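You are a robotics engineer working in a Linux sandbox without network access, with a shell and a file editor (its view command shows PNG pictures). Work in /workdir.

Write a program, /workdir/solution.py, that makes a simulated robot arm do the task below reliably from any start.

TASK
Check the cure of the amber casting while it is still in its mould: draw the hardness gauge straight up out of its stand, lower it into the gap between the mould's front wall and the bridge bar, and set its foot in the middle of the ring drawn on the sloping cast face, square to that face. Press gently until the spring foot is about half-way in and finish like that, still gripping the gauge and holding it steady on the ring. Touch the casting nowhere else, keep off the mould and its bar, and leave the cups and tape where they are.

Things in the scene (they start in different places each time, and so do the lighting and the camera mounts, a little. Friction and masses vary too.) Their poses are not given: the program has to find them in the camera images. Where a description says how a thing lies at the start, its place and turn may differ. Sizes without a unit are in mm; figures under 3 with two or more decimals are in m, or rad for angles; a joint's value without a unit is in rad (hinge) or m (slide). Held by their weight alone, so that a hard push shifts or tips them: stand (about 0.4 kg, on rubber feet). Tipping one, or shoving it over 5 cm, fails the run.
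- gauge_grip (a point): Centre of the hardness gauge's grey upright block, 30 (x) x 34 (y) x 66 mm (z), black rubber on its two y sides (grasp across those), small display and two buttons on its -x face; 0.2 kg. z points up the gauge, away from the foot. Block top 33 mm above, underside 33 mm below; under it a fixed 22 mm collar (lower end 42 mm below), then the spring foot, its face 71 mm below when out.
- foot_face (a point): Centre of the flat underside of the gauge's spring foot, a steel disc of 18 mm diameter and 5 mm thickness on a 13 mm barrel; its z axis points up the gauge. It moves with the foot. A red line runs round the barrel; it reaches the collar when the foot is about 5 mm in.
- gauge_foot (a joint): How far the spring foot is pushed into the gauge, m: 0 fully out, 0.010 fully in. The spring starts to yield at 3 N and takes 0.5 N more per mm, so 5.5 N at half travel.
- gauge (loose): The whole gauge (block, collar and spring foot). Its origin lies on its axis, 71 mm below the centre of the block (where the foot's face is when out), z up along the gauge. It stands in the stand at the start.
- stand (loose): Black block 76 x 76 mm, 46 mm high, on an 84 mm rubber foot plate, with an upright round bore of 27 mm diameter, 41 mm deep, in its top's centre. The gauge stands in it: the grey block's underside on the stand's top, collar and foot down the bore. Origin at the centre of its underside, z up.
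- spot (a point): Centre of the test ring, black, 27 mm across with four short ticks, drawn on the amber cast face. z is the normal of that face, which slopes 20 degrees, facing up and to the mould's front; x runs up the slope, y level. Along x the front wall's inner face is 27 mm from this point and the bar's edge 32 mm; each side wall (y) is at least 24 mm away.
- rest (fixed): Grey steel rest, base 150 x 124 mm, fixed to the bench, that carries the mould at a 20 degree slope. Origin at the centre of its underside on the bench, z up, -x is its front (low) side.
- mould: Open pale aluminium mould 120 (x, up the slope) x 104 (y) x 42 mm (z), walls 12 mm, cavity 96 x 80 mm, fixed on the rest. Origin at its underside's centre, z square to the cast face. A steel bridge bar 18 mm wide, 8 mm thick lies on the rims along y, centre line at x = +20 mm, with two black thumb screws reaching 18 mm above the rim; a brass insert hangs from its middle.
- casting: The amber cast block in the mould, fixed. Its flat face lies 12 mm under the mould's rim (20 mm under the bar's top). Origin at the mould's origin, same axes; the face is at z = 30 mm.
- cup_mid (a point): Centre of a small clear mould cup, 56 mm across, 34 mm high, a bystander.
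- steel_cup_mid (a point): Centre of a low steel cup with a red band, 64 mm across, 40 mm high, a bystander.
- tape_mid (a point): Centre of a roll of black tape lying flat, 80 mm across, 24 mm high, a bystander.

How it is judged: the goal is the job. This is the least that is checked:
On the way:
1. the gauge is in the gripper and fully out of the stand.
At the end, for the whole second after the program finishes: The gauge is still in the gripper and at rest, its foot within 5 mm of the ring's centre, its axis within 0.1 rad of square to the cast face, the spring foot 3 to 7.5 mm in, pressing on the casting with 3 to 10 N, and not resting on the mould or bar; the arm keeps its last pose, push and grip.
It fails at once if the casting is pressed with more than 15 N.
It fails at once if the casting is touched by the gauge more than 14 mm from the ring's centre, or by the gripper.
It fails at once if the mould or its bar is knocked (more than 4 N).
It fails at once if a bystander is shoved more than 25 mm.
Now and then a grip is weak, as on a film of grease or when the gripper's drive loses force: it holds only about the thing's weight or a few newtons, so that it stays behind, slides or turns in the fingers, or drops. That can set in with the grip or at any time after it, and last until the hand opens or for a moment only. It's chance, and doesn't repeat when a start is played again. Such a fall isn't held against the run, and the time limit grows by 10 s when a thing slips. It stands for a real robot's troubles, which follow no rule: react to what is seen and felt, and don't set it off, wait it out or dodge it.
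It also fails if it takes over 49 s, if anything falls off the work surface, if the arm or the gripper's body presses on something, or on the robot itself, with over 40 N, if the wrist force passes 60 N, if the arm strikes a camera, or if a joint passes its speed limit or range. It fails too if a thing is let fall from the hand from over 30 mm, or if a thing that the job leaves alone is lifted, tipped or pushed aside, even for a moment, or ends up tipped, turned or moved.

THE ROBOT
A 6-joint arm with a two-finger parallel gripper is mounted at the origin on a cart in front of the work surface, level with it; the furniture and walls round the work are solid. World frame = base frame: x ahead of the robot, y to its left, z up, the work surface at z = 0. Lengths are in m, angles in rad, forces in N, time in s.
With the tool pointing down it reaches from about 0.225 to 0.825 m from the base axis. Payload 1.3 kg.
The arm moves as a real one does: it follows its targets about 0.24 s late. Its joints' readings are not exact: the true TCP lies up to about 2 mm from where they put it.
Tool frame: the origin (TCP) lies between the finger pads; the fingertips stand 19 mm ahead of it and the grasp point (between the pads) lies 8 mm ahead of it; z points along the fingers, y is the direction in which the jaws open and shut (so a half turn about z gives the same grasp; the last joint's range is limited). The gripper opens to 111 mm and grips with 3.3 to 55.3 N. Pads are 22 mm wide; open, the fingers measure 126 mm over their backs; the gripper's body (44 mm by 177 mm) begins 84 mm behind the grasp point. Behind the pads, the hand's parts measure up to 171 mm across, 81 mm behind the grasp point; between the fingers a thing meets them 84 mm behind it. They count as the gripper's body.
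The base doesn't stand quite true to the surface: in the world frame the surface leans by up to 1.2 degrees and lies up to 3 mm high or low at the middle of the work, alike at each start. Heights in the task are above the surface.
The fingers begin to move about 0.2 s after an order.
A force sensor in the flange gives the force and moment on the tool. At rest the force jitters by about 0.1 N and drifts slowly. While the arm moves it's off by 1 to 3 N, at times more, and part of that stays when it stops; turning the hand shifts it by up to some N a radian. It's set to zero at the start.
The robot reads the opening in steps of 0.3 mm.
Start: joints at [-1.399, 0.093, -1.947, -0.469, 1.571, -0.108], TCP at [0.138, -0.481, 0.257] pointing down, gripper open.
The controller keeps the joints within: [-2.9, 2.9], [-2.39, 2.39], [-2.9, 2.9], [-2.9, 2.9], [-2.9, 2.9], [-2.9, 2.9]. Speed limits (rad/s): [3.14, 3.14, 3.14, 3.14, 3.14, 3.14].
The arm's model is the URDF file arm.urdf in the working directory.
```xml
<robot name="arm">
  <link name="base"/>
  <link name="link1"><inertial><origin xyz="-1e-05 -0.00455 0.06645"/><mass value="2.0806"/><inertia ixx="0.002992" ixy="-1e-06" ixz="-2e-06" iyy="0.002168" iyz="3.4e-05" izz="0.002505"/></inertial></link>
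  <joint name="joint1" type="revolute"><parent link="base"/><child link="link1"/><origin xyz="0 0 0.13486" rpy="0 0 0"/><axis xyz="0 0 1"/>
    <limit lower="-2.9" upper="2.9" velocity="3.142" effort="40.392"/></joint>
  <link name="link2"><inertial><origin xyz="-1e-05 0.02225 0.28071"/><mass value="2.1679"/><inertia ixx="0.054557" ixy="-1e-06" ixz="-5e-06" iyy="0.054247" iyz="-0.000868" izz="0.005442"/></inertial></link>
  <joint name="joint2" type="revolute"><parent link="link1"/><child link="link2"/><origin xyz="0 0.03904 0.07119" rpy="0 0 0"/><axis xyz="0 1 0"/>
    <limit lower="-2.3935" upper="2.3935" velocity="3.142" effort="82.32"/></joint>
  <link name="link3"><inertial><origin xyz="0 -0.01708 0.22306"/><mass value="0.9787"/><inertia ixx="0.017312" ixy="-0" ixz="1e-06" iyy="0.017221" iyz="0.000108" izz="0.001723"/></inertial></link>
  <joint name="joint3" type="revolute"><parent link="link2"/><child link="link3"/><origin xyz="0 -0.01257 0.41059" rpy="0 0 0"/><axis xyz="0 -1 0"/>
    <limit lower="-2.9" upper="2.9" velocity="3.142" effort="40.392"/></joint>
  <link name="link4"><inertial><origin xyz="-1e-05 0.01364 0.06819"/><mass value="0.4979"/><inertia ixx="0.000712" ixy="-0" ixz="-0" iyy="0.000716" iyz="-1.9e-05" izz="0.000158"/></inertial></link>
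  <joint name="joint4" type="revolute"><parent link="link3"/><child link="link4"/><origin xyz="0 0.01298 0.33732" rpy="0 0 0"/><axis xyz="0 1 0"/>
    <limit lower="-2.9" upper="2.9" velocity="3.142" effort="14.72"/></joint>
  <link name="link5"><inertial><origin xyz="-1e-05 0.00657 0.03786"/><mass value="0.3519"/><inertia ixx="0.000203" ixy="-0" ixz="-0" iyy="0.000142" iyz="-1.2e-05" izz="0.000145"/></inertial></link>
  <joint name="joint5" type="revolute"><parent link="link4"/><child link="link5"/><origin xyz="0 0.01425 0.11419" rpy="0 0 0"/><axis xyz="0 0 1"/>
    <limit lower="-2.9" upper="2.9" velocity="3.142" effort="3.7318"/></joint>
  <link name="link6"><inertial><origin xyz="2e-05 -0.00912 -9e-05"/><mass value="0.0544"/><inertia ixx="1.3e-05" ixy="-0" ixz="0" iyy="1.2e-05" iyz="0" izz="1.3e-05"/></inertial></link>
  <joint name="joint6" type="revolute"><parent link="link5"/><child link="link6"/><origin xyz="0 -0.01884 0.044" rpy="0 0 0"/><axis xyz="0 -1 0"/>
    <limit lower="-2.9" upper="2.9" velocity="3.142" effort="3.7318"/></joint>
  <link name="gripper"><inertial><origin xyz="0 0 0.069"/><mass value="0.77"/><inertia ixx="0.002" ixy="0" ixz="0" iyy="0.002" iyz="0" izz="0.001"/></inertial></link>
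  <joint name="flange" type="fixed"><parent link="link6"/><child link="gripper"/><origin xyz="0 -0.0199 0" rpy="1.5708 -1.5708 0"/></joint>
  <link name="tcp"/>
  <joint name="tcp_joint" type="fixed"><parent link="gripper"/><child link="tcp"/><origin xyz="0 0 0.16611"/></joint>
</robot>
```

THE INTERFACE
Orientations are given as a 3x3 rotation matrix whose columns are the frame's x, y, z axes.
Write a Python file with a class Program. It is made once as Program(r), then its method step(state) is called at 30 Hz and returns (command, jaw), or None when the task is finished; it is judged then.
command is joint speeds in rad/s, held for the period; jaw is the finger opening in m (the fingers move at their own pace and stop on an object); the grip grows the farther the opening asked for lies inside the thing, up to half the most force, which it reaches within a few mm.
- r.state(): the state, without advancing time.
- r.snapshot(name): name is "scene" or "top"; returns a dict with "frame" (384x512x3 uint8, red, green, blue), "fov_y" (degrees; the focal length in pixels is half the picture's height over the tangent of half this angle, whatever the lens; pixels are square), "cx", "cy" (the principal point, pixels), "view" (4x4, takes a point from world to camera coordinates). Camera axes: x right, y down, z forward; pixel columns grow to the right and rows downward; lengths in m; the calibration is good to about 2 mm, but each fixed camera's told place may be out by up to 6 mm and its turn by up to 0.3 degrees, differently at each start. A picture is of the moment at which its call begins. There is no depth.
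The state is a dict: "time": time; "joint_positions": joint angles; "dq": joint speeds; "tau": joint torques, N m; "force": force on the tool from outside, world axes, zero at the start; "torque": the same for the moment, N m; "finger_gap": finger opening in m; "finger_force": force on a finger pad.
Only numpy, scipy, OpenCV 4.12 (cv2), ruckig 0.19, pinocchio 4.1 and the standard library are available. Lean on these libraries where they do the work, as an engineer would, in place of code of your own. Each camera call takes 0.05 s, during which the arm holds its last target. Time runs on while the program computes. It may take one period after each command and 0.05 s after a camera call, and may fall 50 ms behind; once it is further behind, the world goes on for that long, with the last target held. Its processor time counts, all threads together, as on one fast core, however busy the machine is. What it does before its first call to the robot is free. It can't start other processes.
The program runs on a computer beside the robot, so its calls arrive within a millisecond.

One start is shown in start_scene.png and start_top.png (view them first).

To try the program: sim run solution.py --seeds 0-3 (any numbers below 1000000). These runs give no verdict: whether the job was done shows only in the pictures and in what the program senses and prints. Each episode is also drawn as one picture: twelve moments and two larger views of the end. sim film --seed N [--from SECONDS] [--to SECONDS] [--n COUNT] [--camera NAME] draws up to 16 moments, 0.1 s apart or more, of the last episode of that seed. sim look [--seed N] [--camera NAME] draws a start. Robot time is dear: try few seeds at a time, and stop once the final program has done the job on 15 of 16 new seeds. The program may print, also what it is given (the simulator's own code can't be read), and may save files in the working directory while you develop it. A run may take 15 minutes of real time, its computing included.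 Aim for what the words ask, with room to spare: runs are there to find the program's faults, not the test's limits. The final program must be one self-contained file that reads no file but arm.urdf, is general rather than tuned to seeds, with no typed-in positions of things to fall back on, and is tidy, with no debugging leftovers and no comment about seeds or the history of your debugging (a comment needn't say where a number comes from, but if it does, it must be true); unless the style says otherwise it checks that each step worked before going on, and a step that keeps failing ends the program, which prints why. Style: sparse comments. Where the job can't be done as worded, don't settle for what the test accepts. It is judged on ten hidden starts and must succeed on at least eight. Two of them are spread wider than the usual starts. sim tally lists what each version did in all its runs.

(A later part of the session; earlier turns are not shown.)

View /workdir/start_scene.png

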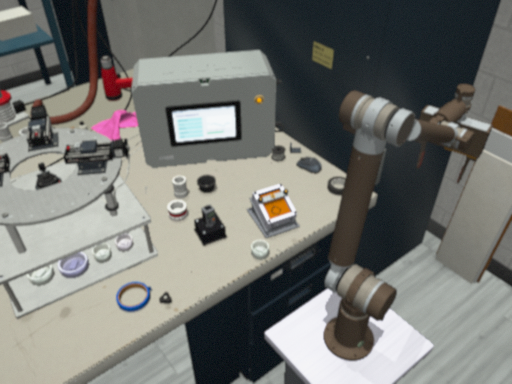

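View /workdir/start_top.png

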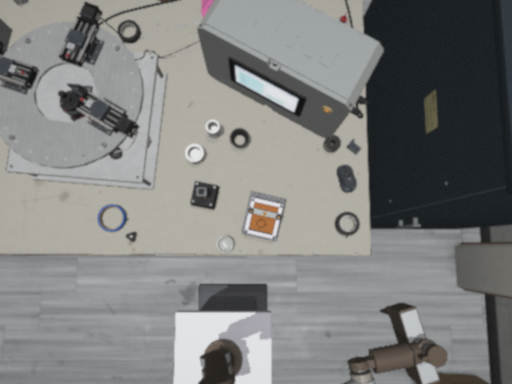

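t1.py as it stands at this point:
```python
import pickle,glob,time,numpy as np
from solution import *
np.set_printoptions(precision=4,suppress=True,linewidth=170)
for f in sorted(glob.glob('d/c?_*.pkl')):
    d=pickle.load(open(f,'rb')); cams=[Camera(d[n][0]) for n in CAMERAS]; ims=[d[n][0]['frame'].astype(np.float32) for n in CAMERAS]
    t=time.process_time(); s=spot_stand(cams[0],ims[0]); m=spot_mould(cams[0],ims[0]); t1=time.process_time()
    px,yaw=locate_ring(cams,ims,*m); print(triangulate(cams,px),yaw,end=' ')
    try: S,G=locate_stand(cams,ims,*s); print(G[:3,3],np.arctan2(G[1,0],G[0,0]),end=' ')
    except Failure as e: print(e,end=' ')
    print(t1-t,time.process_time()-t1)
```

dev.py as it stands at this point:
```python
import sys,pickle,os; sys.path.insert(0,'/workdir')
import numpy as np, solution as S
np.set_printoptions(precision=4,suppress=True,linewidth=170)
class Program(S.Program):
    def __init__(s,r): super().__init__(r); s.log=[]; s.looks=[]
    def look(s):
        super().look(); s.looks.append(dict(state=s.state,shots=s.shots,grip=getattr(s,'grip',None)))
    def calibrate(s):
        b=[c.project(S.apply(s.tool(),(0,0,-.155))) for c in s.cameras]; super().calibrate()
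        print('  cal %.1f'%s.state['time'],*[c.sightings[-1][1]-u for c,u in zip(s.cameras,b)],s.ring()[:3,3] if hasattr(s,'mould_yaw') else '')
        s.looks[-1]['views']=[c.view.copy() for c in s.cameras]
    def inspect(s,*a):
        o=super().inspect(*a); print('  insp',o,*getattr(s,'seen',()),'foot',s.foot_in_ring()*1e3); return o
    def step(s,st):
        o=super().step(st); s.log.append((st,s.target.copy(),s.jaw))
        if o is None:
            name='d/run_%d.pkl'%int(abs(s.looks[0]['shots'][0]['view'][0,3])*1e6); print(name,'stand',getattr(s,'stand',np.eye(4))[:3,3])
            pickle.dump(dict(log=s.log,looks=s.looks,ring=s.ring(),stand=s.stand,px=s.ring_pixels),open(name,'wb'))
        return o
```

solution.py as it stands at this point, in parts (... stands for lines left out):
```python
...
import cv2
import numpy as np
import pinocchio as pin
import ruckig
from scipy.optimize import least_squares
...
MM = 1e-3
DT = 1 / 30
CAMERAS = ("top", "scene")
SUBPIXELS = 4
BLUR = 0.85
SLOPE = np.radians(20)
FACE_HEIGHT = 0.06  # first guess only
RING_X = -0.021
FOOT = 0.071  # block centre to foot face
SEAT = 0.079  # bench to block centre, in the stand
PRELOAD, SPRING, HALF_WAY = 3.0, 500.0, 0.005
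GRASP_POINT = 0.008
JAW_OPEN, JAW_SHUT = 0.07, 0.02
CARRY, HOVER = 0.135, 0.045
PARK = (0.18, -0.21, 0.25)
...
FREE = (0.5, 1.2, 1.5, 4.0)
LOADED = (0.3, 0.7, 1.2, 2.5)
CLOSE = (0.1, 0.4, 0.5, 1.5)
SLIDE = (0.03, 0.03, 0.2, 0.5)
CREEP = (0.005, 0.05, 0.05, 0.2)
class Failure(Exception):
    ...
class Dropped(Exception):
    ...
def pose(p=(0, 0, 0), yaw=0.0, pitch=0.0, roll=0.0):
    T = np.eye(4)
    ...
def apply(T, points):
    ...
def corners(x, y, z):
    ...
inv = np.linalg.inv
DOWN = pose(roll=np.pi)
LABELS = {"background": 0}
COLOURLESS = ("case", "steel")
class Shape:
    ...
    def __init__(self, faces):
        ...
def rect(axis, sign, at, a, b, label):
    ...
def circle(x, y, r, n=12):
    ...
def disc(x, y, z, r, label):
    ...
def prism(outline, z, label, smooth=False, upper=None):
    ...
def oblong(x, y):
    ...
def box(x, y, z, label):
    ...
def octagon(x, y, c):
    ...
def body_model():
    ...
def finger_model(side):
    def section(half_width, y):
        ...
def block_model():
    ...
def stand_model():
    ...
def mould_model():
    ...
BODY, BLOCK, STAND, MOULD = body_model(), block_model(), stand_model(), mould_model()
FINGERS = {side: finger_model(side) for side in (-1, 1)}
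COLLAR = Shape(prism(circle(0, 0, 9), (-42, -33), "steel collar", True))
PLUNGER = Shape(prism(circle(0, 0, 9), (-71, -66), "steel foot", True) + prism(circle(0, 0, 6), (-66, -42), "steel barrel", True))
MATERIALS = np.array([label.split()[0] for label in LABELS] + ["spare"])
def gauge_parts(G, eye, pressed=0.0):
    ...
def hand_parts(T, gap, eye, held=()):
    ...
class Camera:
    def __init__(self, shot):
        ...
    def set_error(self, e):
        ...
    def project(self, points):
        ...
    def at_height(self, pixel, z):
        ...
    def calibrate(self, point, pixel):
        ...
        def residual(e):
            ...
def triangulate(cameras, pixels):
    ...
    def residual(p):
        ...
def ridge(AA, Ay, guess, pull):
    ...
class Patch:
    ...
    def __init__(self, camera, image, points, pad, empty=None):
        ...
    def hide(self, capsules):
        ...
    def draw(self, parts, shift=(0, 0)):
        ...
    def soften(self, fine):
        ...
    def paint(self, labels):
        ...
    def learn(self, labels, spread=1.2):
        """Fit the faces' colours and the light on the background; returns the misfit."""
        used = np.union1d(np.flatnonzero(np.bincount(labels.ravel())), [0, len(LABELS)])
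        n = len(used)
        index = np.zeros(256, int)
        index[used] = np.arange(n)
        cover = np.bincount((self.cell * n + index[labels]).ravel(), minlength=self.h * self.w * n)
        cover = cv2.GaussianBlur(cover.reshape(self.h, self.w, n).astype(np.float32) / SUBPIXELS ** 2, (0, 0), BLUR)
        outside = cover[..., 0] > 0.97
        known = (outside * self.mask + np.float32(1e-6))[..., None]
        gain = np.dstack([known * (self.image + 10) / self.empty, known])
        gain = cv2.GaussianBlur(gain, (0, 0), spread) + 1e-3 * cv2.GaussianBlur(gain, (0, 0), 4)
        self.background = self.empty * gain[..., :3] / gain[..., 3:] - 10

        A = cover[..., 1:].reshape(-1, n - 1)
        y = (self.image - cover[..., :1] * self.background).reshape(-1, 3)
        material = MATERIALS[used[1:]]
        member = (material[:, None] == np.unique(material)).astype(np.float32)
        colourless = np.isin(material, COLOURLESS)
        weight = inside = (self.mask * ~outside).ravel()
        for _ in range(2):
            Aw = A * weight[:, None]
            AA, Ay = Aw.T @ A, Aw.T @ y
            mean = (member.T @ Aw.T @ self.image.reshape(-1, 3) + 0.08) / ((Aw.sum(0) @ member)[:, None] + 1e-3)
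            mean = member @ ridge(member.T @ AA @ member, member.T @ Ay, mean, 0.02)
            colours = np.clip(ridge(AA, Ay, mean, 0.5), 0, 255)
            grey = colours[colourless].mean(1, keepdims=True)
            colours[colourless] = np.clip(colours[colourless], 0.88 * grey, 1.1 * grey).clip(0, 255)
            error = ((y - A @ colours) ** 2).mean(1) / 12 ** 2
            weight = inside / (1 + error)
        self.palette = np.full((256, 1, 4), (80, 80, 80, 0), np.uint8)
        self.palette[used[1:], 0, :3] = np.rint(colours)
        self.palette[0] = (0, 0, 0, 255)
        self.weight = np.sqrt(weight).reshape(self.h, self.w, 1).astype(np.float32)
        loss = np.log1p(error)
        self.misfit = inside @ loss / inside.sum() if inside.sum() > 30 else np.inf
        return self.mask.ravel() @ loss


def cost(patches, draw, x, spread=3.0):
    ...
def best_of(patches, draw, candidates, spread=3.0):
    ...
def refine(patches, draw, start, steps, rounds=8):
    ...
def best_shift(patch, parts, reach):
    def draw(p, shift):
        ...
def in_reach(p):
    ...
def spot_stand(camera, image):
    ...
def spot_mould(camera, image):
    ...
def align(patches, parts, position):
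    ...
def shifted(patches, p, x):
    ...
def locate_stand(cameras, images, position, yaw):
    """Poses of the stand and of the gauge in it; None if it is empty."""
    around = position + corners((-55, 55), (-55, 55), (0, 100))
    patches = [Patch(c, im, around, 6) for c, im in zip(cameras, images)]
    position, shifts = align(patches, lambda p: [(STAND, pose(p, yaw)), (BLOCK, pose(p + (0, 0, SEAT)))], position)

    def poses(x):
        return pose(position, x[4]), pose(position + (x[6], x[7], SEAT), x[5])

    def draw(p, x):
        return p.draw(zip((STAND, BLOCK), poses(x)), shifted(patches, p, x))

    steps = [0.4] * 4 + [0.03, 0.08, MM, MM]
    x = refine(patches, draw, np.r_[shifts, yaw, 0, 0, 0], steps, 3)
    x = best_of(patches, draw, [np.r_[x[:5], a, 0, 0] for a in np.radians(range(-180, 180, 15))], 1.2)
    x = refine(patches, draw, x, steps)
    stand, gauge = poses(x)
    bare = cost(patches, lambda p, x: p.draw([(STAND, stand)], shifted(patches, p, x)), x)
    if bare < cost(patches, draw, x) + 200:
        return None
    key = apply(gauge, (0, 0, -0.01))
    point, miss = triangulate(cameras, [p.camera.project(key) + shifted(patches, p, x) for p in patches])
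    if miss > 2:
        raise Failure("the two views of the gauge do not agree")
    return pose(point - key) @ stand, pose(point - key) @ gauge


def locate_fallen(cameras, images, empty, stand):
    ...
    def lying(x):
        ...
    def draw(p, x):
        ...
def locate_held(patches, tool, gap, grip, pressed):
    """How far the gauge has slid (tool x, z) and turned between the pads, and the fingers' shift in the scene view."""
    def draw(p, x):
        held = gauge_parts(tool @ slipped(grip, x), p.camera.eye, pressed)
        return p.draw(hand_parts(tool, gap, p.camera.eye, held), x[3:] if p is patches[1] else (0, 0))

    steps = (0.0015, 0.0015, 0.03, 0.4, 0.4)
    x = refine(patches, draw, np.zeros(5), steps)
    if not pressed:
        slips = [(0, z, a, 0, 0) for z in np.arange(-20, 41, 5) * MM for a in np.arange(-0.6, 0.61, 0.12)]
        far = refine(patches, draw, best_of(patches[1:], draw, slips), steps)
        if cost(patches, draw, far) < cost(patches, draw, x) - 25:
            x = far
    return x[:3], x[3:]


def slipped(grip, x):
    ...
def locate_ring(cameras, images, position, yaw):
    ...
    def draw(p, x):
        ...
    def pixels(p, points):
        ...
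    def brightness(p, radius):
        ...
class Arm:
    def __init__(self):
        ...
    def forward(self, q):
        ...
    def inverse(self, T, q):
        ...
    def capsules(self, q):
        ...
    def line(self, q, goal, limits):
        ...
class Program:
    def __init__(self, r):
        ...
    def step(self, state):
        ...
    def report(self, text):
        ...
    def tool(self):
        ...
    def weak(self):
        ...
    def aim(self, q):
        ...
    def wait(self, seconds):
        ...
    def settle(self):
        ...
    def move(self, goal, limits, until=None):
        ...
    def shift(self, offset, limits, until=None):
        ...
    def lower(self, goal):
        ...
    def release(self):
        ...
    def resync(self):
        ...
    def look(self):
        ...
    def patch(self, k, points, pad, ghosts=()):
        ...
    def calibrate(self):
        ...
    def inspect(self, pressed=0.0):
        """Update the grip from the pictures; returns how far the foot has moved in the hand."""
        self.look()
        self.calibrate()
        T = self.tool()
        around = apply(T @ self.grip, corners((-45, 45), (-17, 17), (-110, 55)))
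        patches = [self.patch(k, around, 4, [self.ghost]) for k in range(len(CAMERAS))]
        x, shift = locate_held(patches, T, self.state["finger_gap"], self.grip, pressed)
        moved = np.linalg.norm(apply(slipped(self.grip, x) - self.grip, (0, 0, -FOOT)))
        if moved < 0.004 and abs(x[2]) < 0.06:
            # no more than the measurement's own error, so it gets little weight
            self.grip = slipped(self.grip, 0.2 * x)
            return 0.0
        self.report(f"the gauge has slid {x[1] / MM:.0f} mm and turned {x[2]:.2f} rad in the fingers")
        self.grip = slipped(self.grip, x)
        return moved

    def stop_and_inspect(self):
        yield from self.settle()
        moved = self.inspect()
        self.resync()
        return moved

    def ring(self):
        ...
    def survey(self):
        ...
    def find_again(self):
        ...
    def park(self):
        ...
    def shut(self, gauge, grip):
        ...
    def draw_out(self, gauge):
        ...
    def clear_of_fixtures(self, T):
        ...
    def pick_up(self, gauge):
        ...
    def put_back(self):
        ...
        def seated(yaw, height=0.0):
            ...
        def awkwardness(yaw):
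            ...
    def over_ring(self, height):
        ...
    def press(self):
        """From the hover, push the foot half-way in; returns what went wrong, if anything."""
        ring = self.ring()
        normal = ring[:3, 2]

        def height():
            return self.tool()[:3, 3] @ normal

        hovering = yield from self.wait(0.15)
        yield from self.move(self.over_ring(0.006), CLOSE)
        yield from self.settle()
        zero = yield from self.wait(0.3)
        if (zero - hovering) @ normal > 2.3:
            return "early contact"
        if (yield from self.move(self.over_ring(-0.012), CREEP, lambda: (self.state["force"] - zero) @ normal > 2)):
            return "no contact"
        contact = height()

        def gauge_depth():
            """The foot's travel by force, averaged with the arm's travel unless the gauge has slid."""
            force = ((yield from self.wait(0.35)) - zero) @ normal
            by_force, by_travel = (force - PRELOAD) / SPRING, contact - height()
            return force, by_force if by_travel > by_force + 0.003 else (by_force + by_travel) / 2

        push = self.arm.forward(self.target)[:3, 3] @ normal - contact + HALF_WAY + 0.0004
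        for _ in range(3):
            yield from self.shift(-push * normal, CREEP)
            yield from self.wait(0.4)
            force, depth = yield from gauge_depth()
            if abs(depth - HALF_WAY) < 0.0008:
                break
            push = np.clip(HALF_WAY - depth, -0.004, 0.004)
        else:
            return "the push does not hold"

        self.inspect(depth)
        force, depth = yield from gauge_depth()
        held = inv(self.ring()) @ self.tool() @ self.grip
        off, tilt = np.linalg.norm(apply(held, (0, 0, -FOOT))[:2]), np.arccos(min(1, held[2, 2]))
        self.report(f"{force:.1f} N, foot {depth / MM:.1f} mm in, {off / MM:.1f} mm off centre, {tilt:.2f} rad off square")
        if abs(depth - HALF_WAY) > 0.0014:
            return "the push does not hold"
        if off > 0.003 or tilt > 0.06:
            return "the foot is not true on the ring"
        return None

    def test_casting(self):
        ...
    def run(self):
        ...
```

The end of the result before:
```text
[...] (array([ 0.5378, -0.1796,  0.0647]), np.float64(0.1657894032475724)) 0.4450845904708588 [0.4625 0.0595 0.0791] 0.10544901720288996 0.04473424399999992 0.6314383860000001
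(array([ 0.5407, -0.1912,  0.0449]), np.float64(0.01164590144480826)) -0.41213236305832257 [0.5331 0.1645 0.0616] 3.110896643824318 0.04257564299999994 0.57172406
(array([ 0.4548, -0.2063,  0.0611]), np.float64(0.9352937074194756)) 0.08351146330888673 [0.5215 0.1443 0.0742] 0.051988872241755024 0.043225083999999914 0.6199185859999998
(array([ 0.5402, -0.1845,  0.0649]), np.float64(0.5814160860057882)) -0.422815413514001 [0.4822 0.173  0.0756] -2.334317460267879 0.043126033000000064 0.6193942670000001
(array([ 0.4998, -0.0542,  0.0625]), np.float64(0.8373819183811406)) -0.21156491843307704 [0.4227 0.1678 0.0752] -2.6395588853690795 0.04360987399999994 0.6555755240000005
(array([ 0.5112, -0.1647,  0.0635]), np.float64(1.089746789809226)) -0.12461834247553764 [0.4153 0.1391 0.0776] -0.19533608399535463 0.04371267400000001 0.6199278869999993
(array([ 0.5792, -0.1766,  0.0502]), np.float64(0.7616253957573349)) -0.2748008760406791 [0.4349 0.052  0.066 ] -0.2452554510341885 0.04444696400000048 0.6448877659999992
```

```bash
cd /workdir; python3 - <<'E'
s=open('solution.py').read()
def sub(a,b):
    global s
    assert a in s,a
    s=s.replace(a,b)
sub('''1.1 * grey).clip(0, 255)
''','''1.1 * grey).clip(0, 255)
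            colours[material == "orange"] = np.clip(colours[material == "orange"], (150, 55, 10), (255, 105, 65))
''')
sub('''range(-180, 180, 15))], 1.2)
    x = refine(patches, draw, x, steps)
''','''range(-180, 180, 15))], 1.2)
    quarters = [refine(patches, draw, np.r_[x[:5], x[5] + k * np.pi / 2, 0, 0], steps, 2) for k in range(4)]
    x = refine(patches, draw, best_of(patches, draw, quarters, 1.2), steps)
''')
sub("(tool x, z) and turned between the pads, and the fingers' shift in the scene view.","(tool x, z) and turned between the pads.")
sub("return x[:3], x[3:]","return x[:3]"); sub("x, shift = locate_held","x = locate_held")
open('solution.py','w').write(s)
E
cat >> t1.py <<'E'
E
sed -i '2a import solution\nob=solution.best_of\ndef bo(p,d,c,spread=3.):\n    if len(c)==4: print(np.sort([cost(p,d,x,spread) for x in c]).round())\n    return ob(p,d,c,spread)\nsolution.best_of=bo' t1.py; OMP_NUM_THREADS=1 python3 t1.py
cat > dev.py <<'E'
import sys,pickle,os; sys.path.insert(0,'/workdir')
import numpy as np, solution as S
np.set_printoptions(precision=2,suppress=True,linewidth=170)
olh=S.locate_held
def lh(p,T,gap,g,pr):
    x=olh(p,T,gap,g,pr); print('     held',x*[1e3,1e3,1],'foot',S.apply(S.slipped(g,x)-g,(0,0,-S.FOOT))*1e3); return x
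S.locate_held=lh
class Program(S.Program):
    def __init__(s,r): super().__init__(r); s.log=[]; s.looks=[]; s.ff=0
    def look(s):
        super().look(); s.looks.append(dict(state=s.state,shots=s.shots,grip=s.grip,views=[c.view.copy() for c in getattr(s,'cameras',[])]))
    def calibrate(s):
        n=[len(c.sightings) for c in s.cameras]; super().calibrate()
        if any(len(c.sightings)==k for c,k in zip(s.cameras,n)): print('     calibration skipped')
        s.looks[-1]['views']=[c.view.copy() for c in s.cameras]
    def step(s,st):
        o=super().step(st); s.log.append((st,s.target.copy(),s.jaw))
        if s.grip is not None and s.weak()!=s.ff: s.ff=s.weak(); print('     %.1f finger force %.1f'%(st['time'],st['finger_force']))
        if o is None:
            name='d/run_%d.pkl'%int(abs(s.looks[0]['shots'][0]['view'][0,3])*1e6); print('    ',name,'stand',s.stand[:3,3]*1e3,'ring',s.ring()[:3,3]*1e3,'miss %.2f'%S.triangulate(s.cameras,s.ring_pixels)[1])
            pickle.dump(dict(log=s.log,looks=s.looks,ring=s.ring(),stand=s.stand,px=s.ring_pixels),open(name,'wb'))
        return o
E
sim run dev.py --seeds 4-7
```

```text
(array([ 0.5448, -0.2152,  0.0499]), np.float64(1.4348568446300192)) -0.4929017995438702 [384. 410. 490. 504.]
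[0.4634 0.0546 0.0658] -2.6313209343421513 0.04821976699999997 0.7362056369999999
(array([ 0.5378, -0.1796,  0.0647]), np.float64(0.1657894032475724)) 0.4450845904708588 [582. 591. 664. 682.]
[0.4625 0.0595 0.0791] 0.10921316012240188 0.043387142999999906 0.7394901390000002
(array([ 0.5407, -0.1912,  0.0449]), np.float64(0.01164590144480826)) -0.41213236305832257 [ 879.  889. 1010. 1029.]
[0.5331 0.1646 0.0616] 3.1144814241038277 0.04273692300000009 0.6874675369999999
(array([ 0.4548, -0.2063,  0.0611]), np.float64(0.9352937074194756)) 0.08351146330888673 [645. 650. 738. 761.]
[0.5215 0.1443 0.0742] 0.05525388793474272 0.042248682999999954 0.7174645709999998
(array([ 0.5402, -0.1845,  0.0649]), np.float64(0.5814160860057882)) -0.422815413514001 [643. 722. 777. 792.]
[0.4822 0.173  0.0756] -2.335186922231204 0.041557701999999974 0.7276107200000004
(array([ 0.4998, -0.0542,  0.0625]), np.float64(0.8373819183811406)) -0.21156491843307704 [711. 769. 908. 915.]
[0.4227 0.1679 0.0752] -2.647940740353082 0.04075329200000066 0.768736831
(array([ 0.5112, -0.1647,  0.0635]), np.float64(1.089746789809226)) -0.12461834247553764 [582. 605. 702. 717.]
[0.4154 0.139  0.0775] -0.19625599229616877 0.042050322000000584 0.733489874
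(array([ 0.5792, -0.1766,  0.0502]), np.float64(0.7616253957573349)) -0.2748008760406791 [430. 432. 502. 527.]
[0.4349 0.052  0.0661] -0.2413476125417016 0.04249614300000015 0.7428734009999998
seed 4: ran (22.44 s, 2.31 s of it while the program computed)
  peaks (forces smoothed over 0.04 s; joint_speed as a share of its limit): {'wrist_N': 4.17, 'joint_speed': 0.45}
  printed:
         held [ 0.96 -1.04  0.  ] foot [ 1.06  0.   -1.05]
         held [ 0.66 -1.19  0.01] foot [ 1.2   0.   -1.19]
         held [ 0.56 -2.04 -0.  ] foot [ 0.29  0.   -2.04]
     21.1 s  5.8 N, foot 5.4 mm in, 0.5 mm off centre, 0.00 rad off square
     21.1 s  done
         d/run_82158.pkl stand [486.69 172.27  -4.4 ] ring [ 547.32 -188.04   61.09] miss 0.04
seed 5: ran (31.61 s, 3.11 s of it while the program computed)
  peaks (forces smoothed over 0.04 s; joint_speed as a share of its limit): {'wrist_N': 4.36, 'joint_speed': 0.54}
  printed:
         10.3 finger force 0.1
     10.3 s  the gauge is not in the fingers
         17.7 finger force 27.3
         held [ 0.03 -1.18 -0.02] foot [-1.11  0.   -1.19]
         held [ 0.28 -1.9   0.03] foot [ 2.36  0.   -1.94]
         held [-0.33 -3.55  0.  ] foot [-0.16  0.   -3.55]
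     30.3 s  6.2 N, foot 5.8 mm in, 0.3 mm off centre, 0.00 rad off square
     30.3 s  done
         d/run_83156.pkl stand [421.77 167.99  -4.28] ring [500.68 -55.55  59.38] miss 0.21
seed 6: ran (21.67 s, 2.23 s of it while the program computed)
  peaks (forces smoothed over 0.04 s; joint_speed as a share of its limit): {'wrist_N': 3.98, 'joint_speed': 0.49}
  printed:
         held [-0.41 -0.92  0.01] foot [ 0.27  0.   -0.92]
         held [0.21 0.12 0.01] foot [0.64 0.   0.12]
         held [-0.04 -0.68  0.01] foot [ 0.58  0.   -0.69]
     20.4 s  5.9 N, foot 5.5 mm in, 0.9 mm off centre, 0.00 rad off square
     20.4 s  done
         d/run_113082.pkl stand [413.92 139.51  -5.33] ring [ 510.12 -165.59   59.56] miss 0.01
seed 7: ran (21.02 s, 2.19 s of it while the program computed)
  peaks (forces smoothed over 0.04 s; joint_speed as a share of its limit): {'wrist_N': 4.36, 'joint_speed': 0.44}
  printed:
         held [ 0.84 -0.81  0.04] foot [ 3.59  0.   -0.9 ]
         held [-1.72 -2.01  0.03] foot [ 0.53  0.   -2.02]
         held [ 1.33 -3.25 -0.04] foot [-0.94  0.   -3.22]
     19.7 s  5.7 N, foot 5.4 mm in, 0.1 mm off centre, 0.01 rad off square
     19.7 s  done
         d/run_106577.pkl stand [437.51  53.63  -5.22] ring [ 578.95 -174.62   60.73] miss 0.14
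seed 4 drawn, picture: /workdir/pics/film_18_4.png
seed 5 drawn, picture: /workdir/pics/film_18_5.png
seed 6 drawn, picture: /workdir/pics/film_18_6.png
seed 7 drawn, picture: /workdir/pics/film_18_7.png
4 run
```

```bash
cd /workdir; python3 - <<'E'
s=open('solution.py').read()
def sub(a,b):
    global s
    assert a in s,a
    s=s.replace(a,b)
def rep(a,b,new):
    global s
    i=s.index(a); j=s.index(b,i) if b else len(s); s=s[:i]+new+s[j:]
sub('''            colours[material == "orange"] = np.clip(colours[material == "orange"], (150, 55, 10), (255, 105, 65))
''','')
rep("    quarters = ","    stand, gauge = poses",'''
    def redness(x):
        button = apply(poses(x)[1], (-0.016, -0.007, -0.0095))
        spots = [cv2.getRectSubPix(p.image, (3, 3), (p.camera.project(button) + shifted(patches, p, x) - p.origin).tolist())
                 for p in patches]
        return sum((spot[..., 0] - spot[..., 1]).max() for spot in spots)

    # the block looks much the same from behind, but for its orange button
    x = refine(patches, draw, max((x, x + np.pi * np.eye(8)[5]), key=redness), steps)
''')
sub("HALF_WAY + 0.0004","HALF_WAY")
rep("        if moved < 0.004 and","    def stop_and_inspect",'''        if moved > 0.006:
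            self.report(f"the gauge has slid {x[1] / MM:.0f} mm and turned {x[2]:.2f} rad in the fingers")
        # small changes are mostly measuring error, so they get little weight
        self.grip = slipped(self.grip, x * np.clip((moved - 0.002) / 0.006, 0.2, 1))
        return moved

''')
sub("            if moved:\n","            if moved > 0.008:\n")
open('solution.py','w').write(s)
E
sed -i '3,8d' t1.py; OMP_NUM_THREADS=1 python3 t1.py; cat > a6.py <<'E'
import pickle,sys,numpy as np
from solution import *
np.set_printoptions(precision=1,suppress=True,linewidth=170)
d=pickle.load(open(sys.argv[1],'rb')); arm=Arm()
for st,q,j in d['log'][::3]:
    if float(sys.argv[2])<st['time']<float(sys.argv[3]):
        T=arm.forward(st['joint_positions']); C=arm.forward(q)
        print('%.2f'%st['time'],(T[:3,3]-d['stand'][:3,3])*1e3,(C[:3,3]-d['stand'][:3,3])*1e3,st['force'],'%.1f %.1f'%(st['finger_gap']*1e3,st['finger_force']))
E
python3 a6.py d/run_83156.pkl 7 10.8;  python3 a6.py d/run_83156.pkl 17.4 20.5
```

View /workdir/pics/film_18_5.png

```text
(array([ 0.5448, -0.2152,  0.0499]), np.float64(1.4348568446300192)) -0.4929017995438702 [0.4636 0.0548 0.0658] 0.5299076824157133 0.05540972300000002 0.647631148
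(array([ 0.5378, -0.1796,  0.0647]), np.float64(0.1657894032475724)) 0.4450845904708588 [0.4625 0.0595 0.0791] 0.10544901720288996 0.04424590400000006 0.648861839
(array([ 0.5407, -0.1912,  0.0449]), np.float64(0.01164590144480826)) -0.41213236305832257 [0.5333 0.1645 0.0617] -0.019972653829329962 0.04441192400000005 0.5712741799999999
(array([ 0.4548, -0.2063,  0.0611]), np.float64(0.9352937074194756)) 0.08351146330888673 [0.5215 0.1443 0.0742] 0.051988872241755024 0.044396633999999935 0.627743663
(array([ 0.5402, -0.1845,  0.0649]), np.float64(0.5814160860057882)) -0.422815413514001 [0.4825 0.1732 0.0757] 0.8068009332475741 0.04249046199999995 0.6461164770000001
(array([ 0.4998, -0.0542,  0.0625]), np.float64(0.8373819183811406)) -0.21156491843307704 [0.423  0.168  0.0752] 0.5178060922629727 0.044067184000000204 0.6767066600000002
(array([ 0.5112, -0.1647,  0.0635]), np.float64(1.089746789809226)) -0.12461834247553764 [0.4153 0.1391 0.0776] -0.19533608399535463 0.040081490000000386 0.5766888840000002
(array([ 0.5792, -0.1766,  0.0502]), np.float64(0.7616253957573349)) -0.2748008760406791 [0.4349 0.052  0.066 ] -0.2452554510341885 0.04110584200000034 0.5993446809999998
7.03 [ 0.3  0.2 83.1] [ 0.2  0.2 82.9] [-0.9 -3.3 -0.7] 69.8 0.0
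7.12 [ 0.3  0.2 83. ] [ 0.2  0.2 82.9] [-1.1 -3.3 -0.5] 69.8 0.0
7.22 [ 0.2  0.2 83. ] [ 0.2  0.2 82.9] [-0.9 -3.3 -0.7] 60.0 0.0
7.33 [ 0.2  0.2 83. ] [ 0.2  0.2 82.9] [-0.9 -3.2 -0.5] 45.1 0.0
7.42 [ 0.2  0.2 83. ] [ 0.2  0.2 82.9] [-1.3 -3.3 -0.5] 34.2 27.3
7.53 [ 0.2  0.2 83. ] [ 0.2  0.2 82.9] [-1.2 -3.2 -0.5] 34.2 27.3
7.62 [ 0.2  0.2 83. ] [ 0.2  0.2 82.9] [-1.2 -3.1 -0.7] 33.9 16.8
7.72 [ 0.2  0.2 83. ] [ 0.2  0.2 82.9] [-1.2 -3.1 -1.1] 33.9 15.2
7.83 [ 0.2  0.2 83. ] [ 0.2  0.2 83. ] [-1.1 -2.9 -0.8] 33.9 15.2
7.92 [ 0.2  0.2 83. ] [ 0.2  0.2 83.4] [-1.1 -3.1 -0.9] 33.9 15.2
8.03 [ 0.2  0.2 83. ] [ 0.2  0.2 84.1] [-0.8 -2.8 -0.8] 33.9 15.2
8.12 [ 0.2  0.2 83. ] [ 0.2  0.2 85. ] [-1.  -3.1 -1.1] 33.9 15.2
8.22 [ 0.2  0.2 83. ] [ 0.2  0.2 86.3] [-1.1 -3.1 -0.9] 33.9 15.2
8.32 [ 0.   0.1 82.9] [ 0.2  0.2 87.8] [-0.4 -2.5  1. ] 33.9 15.2
8.43 [-1.1 -0.4 82.6] [ 0.2  0.2 89.7] [ 0.6 -2.7 -2.1] 33.9 15.2
8.53 [-2.3 -0.9 83.4] [ 0.2  0.2 91.9] [-0.7 -2.9 -2.6] 33.9 15.2
8.62 [-2.7 -1.1 85.5] [ 0.2  0.2 94.3] [-0.7 -2.6 -2.4] 33.9 15.2
8.72 [-2.6 -1.  88.1] [ 0.2  0.2 97. ] [-0.3 -3.1 -2.7] 33.9 15.2
8.82 [-1.6 -0.5 91.4] [ 0.2  0.2 99.7] [-1.2 -2.8 -2.1] 33.9 15.2
8.93 [-0.9 -0.1 94.6] [  0.2   0.2 102.1] [-1.  -2.9 -2.1] 33.9 15.2
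9.03 [-0.4  0.2 97.6] [  0.2   0.2 104.3] [-1.6 -2.8 -2.2] 33.9 15.2
9.12 [ -0.2   0.3 100.3] [  0.2   0.2 106.1] [-1.3 -2.2 -2. ] 33.9 15.2
9.22 [ -0.1   0.4 102.6] [  0.2   0.2 107.7] [-1.  -2.7 -2.8] 33.9 15.2
9.32 [ -0.    0.4 104.7] [  0.2   0.2 108.9] [-0.6 -2.6 -1.8] 33.9 15.2
9.43 [  0.    0.4 106.4] [  0.2   0.2 109.9] [-1.3 -2.8 -2.5] 33.9 15.2
9.53 [  0.    0.4 107.8] [  0.2   0.2 110.5] [-1.2 -3.3 -2.5] 33.9 15.2
9.62 [  0.1   0.4 109. ] [  0.2   0.2 110.9] [-0.9 -2.9 -2.3] 33.9 15.2
9.72 [  0.1   0.5 109.8] [  0.2   0.2 110.9] [-0.6 -2.8 -2.5] 33.9 15.2
9.82 [  0.1   0.5 110.4] [  0.2   0.2 111.2] [-1.2 -2.8 -2.3] 33.9 15.2
9.93 [  0.1   0.5 110.7] [  0.2   0.2 115.2] [-0.9 -2.7 -2.4] 33.9 15.2
10.03 [ -0.1   0.4 111.4] [  0.2   0.2 126. ] [-1.2 -2.9 -2.5] 33.9 15.2
10.12 [ -0.3   0.3 114.7] [  0.2   0.2 143.7] [-0.8 -2.8 -2.6] 33.9 15.2
10.22 [ -0.3   0.3 122.9] [  0.2   0.2 166.4] [-0.8 -3.1 -3.7] 33.9 15.2
10.32 [  0.4   0.4 137. ] [  0.2   0.2 181.5] [-1.4 -2.5 -0.6] 25.8 0.0
10.43 [  1.9   0.5 155.7] [  0.2   0.2 181.5] [-1.2 -1.9 -0.6] 20.7 0.0
10.53 [  2.4   0.6 169.8] [  0.2   0.2 181.5] [-1.7 -3.1  0. ] 20.0 0.0
10.62 [  1.6   0.4 176.6] [  0.2   0.2 181.5] [-0.9 -2.6 -1.1] 29.8 0.0
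10.72 [  0.7   0.2 179.2] [  0.2   0.2 181.5] [-0.6 -3.1 -0.8] 45.1 0.0
17.41 [-0.5  0.2 83. ] [-0.5  0.1 83. ] [-1.  -3.8 -0.2] 34.6 1.0
17.51 [-0.5  0.2 83. ] [-0.5  0.1 83. ] [-1.  -3.2 -0.5] 34.2 27.3
17.61 [-0.5  0.2 83. ] [-0.5  0.1 83. ] [-1.2 -3.1 -0.5] 34.2 27.3
17.71 [-0.5  0.2 83. ] [-0.5  0.1 83. ] [-1.2 -3.1 -0.7] 34.2 27.3
17.81 [-0.5  0.2 83. ] [-0.5  0.1 83. ] [-1.4 -3.  -0.6] 34.2 27.3
17.91 [-0.5  0.2 83. ] [-0.5  0.1 83.3] [-1.2 -3.2 -0.5] 34.2 27.3
18.01 [-0.5  0.2 83. ] [-0.5  0.1 83.9] [-1.2 -3.1 -0.5] 34.2 27.3
18.11 [-0.5  0.2 83. ] [-0.5  0.1 84.7] [-0.9 -3.1 -0.6] 34.2 27.3
18.21 [-0.5  0.2 83. ] [-0.5  0.1 85.9] [-1.2 -3.1 -0.7] 34.2 27.3
18.31 [-0.5  0.2 83. ] [-0.5  0.1 87.4] [-0.4 -2.5  0.1] 34.2 27.3
18.41 [-1. -0. 83.] [-0.5  0.1 89.1] [ 0.9 -2.5  0.4] 34.2 27.3
18.51 [-2.5 -0.6 83.2] [-0.5  0.1 91.2] [ 1.4 -3.3 -4.1] 34.2 27.3
18.61 [-3.2 -1.3 84.4] [-0.5  0.1 93.5] [ 0.1 -2.6 -3.3] 34.2 27.3
18.71 [-3.3 -1.4 86.9] [-0.5  0.1 96.2] [ 0.3 -2.3 -4.1] 34.2 27.3
18.81 [-2.8 -1.3 90. ] [-0.5  0.1 98.9] [-0.8 -3.1 -3.3] 34.2 27.3
18.91 [-1.9 -0.8 93.4] [ -0.5   0.1 101.4] [-1.3 -2.7 -2.9] 34.2 27.3
19.01 [-1.3 -0.5 96.5] [ -0.5   0.1 103.7] [-1.4 -2.9 -3.4] 34.2 27.3
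19.11 [-1.  -0.3 99.4] [ -0.5   0.1 105.6] [-0.7 -3.2 -3.7] 34.2 27.3
19.21 [ -0.8  -0.1 101.8] [ -0.5   0.1 107.2] [-1.1 -3.  -3.3] 34.2 27.3
19.31 [ -0.7  -0.  104. ] [ -0.5   0.1 108.6] [-0.7 -3.2 -3.2] 34.2 27.3
19.41 [ -0.7   0.  105.9] [ -0.5   0.1 109.6] [-1.  -3.3 -2.9] 34.2 27.3
19.51 [ -0.6   0.1 107.4] [ -0.5   0.1 110.4] [-1.  -3.3 -3.6] 34.2 27.3
19.61 [ -0.6   0.1 108.7] [ -0.5   0.1 110.8] [-0.8 -3.1 -3.3] 34.2 27.3
19.71 [ -0.6   0.1 109.6] [ -0.5   0.1 111. ] [-0.7 -2.9 -3.4] 34.2 27.3
19.81 [ -0.6   0.1 110.3] [ -0.5   0.1 111. ] [-0.6 -3.  -3.1] 34.2 27.3
19.91 [ -0.6   0.2 110.6] [ -0.5   0.1 113.2] [-0.7 -3.2 -3.2] 34.2 27.3
20.01 [ -0.7   0.1 111. ] [ -0.5   0.1 121.7] [-1.1 -3.7 -3.4] 34.2 27.3
20.11 [ -1.    0.  113.1] [ -0.5   0.1 137.1] [-1.5 -3.6 -3.3] 34.2 27.3
20.21 [ -0.9  -0.2 119.5] [ -0.5   0.1 158.7] [-1.  -3.3 -4.1] 34.2 27.3
20.31 [ -0.6  -0.7 131.3] [ -0.5   0.1 181.6] [-1.4 -2.3 -4.2] 34.2 27.3
20.41 [  0.1  -1.2 148.2] [ -0.5   0.1 200.4] [-0.4 -2.8 -4.8] 34.2 27.3
```

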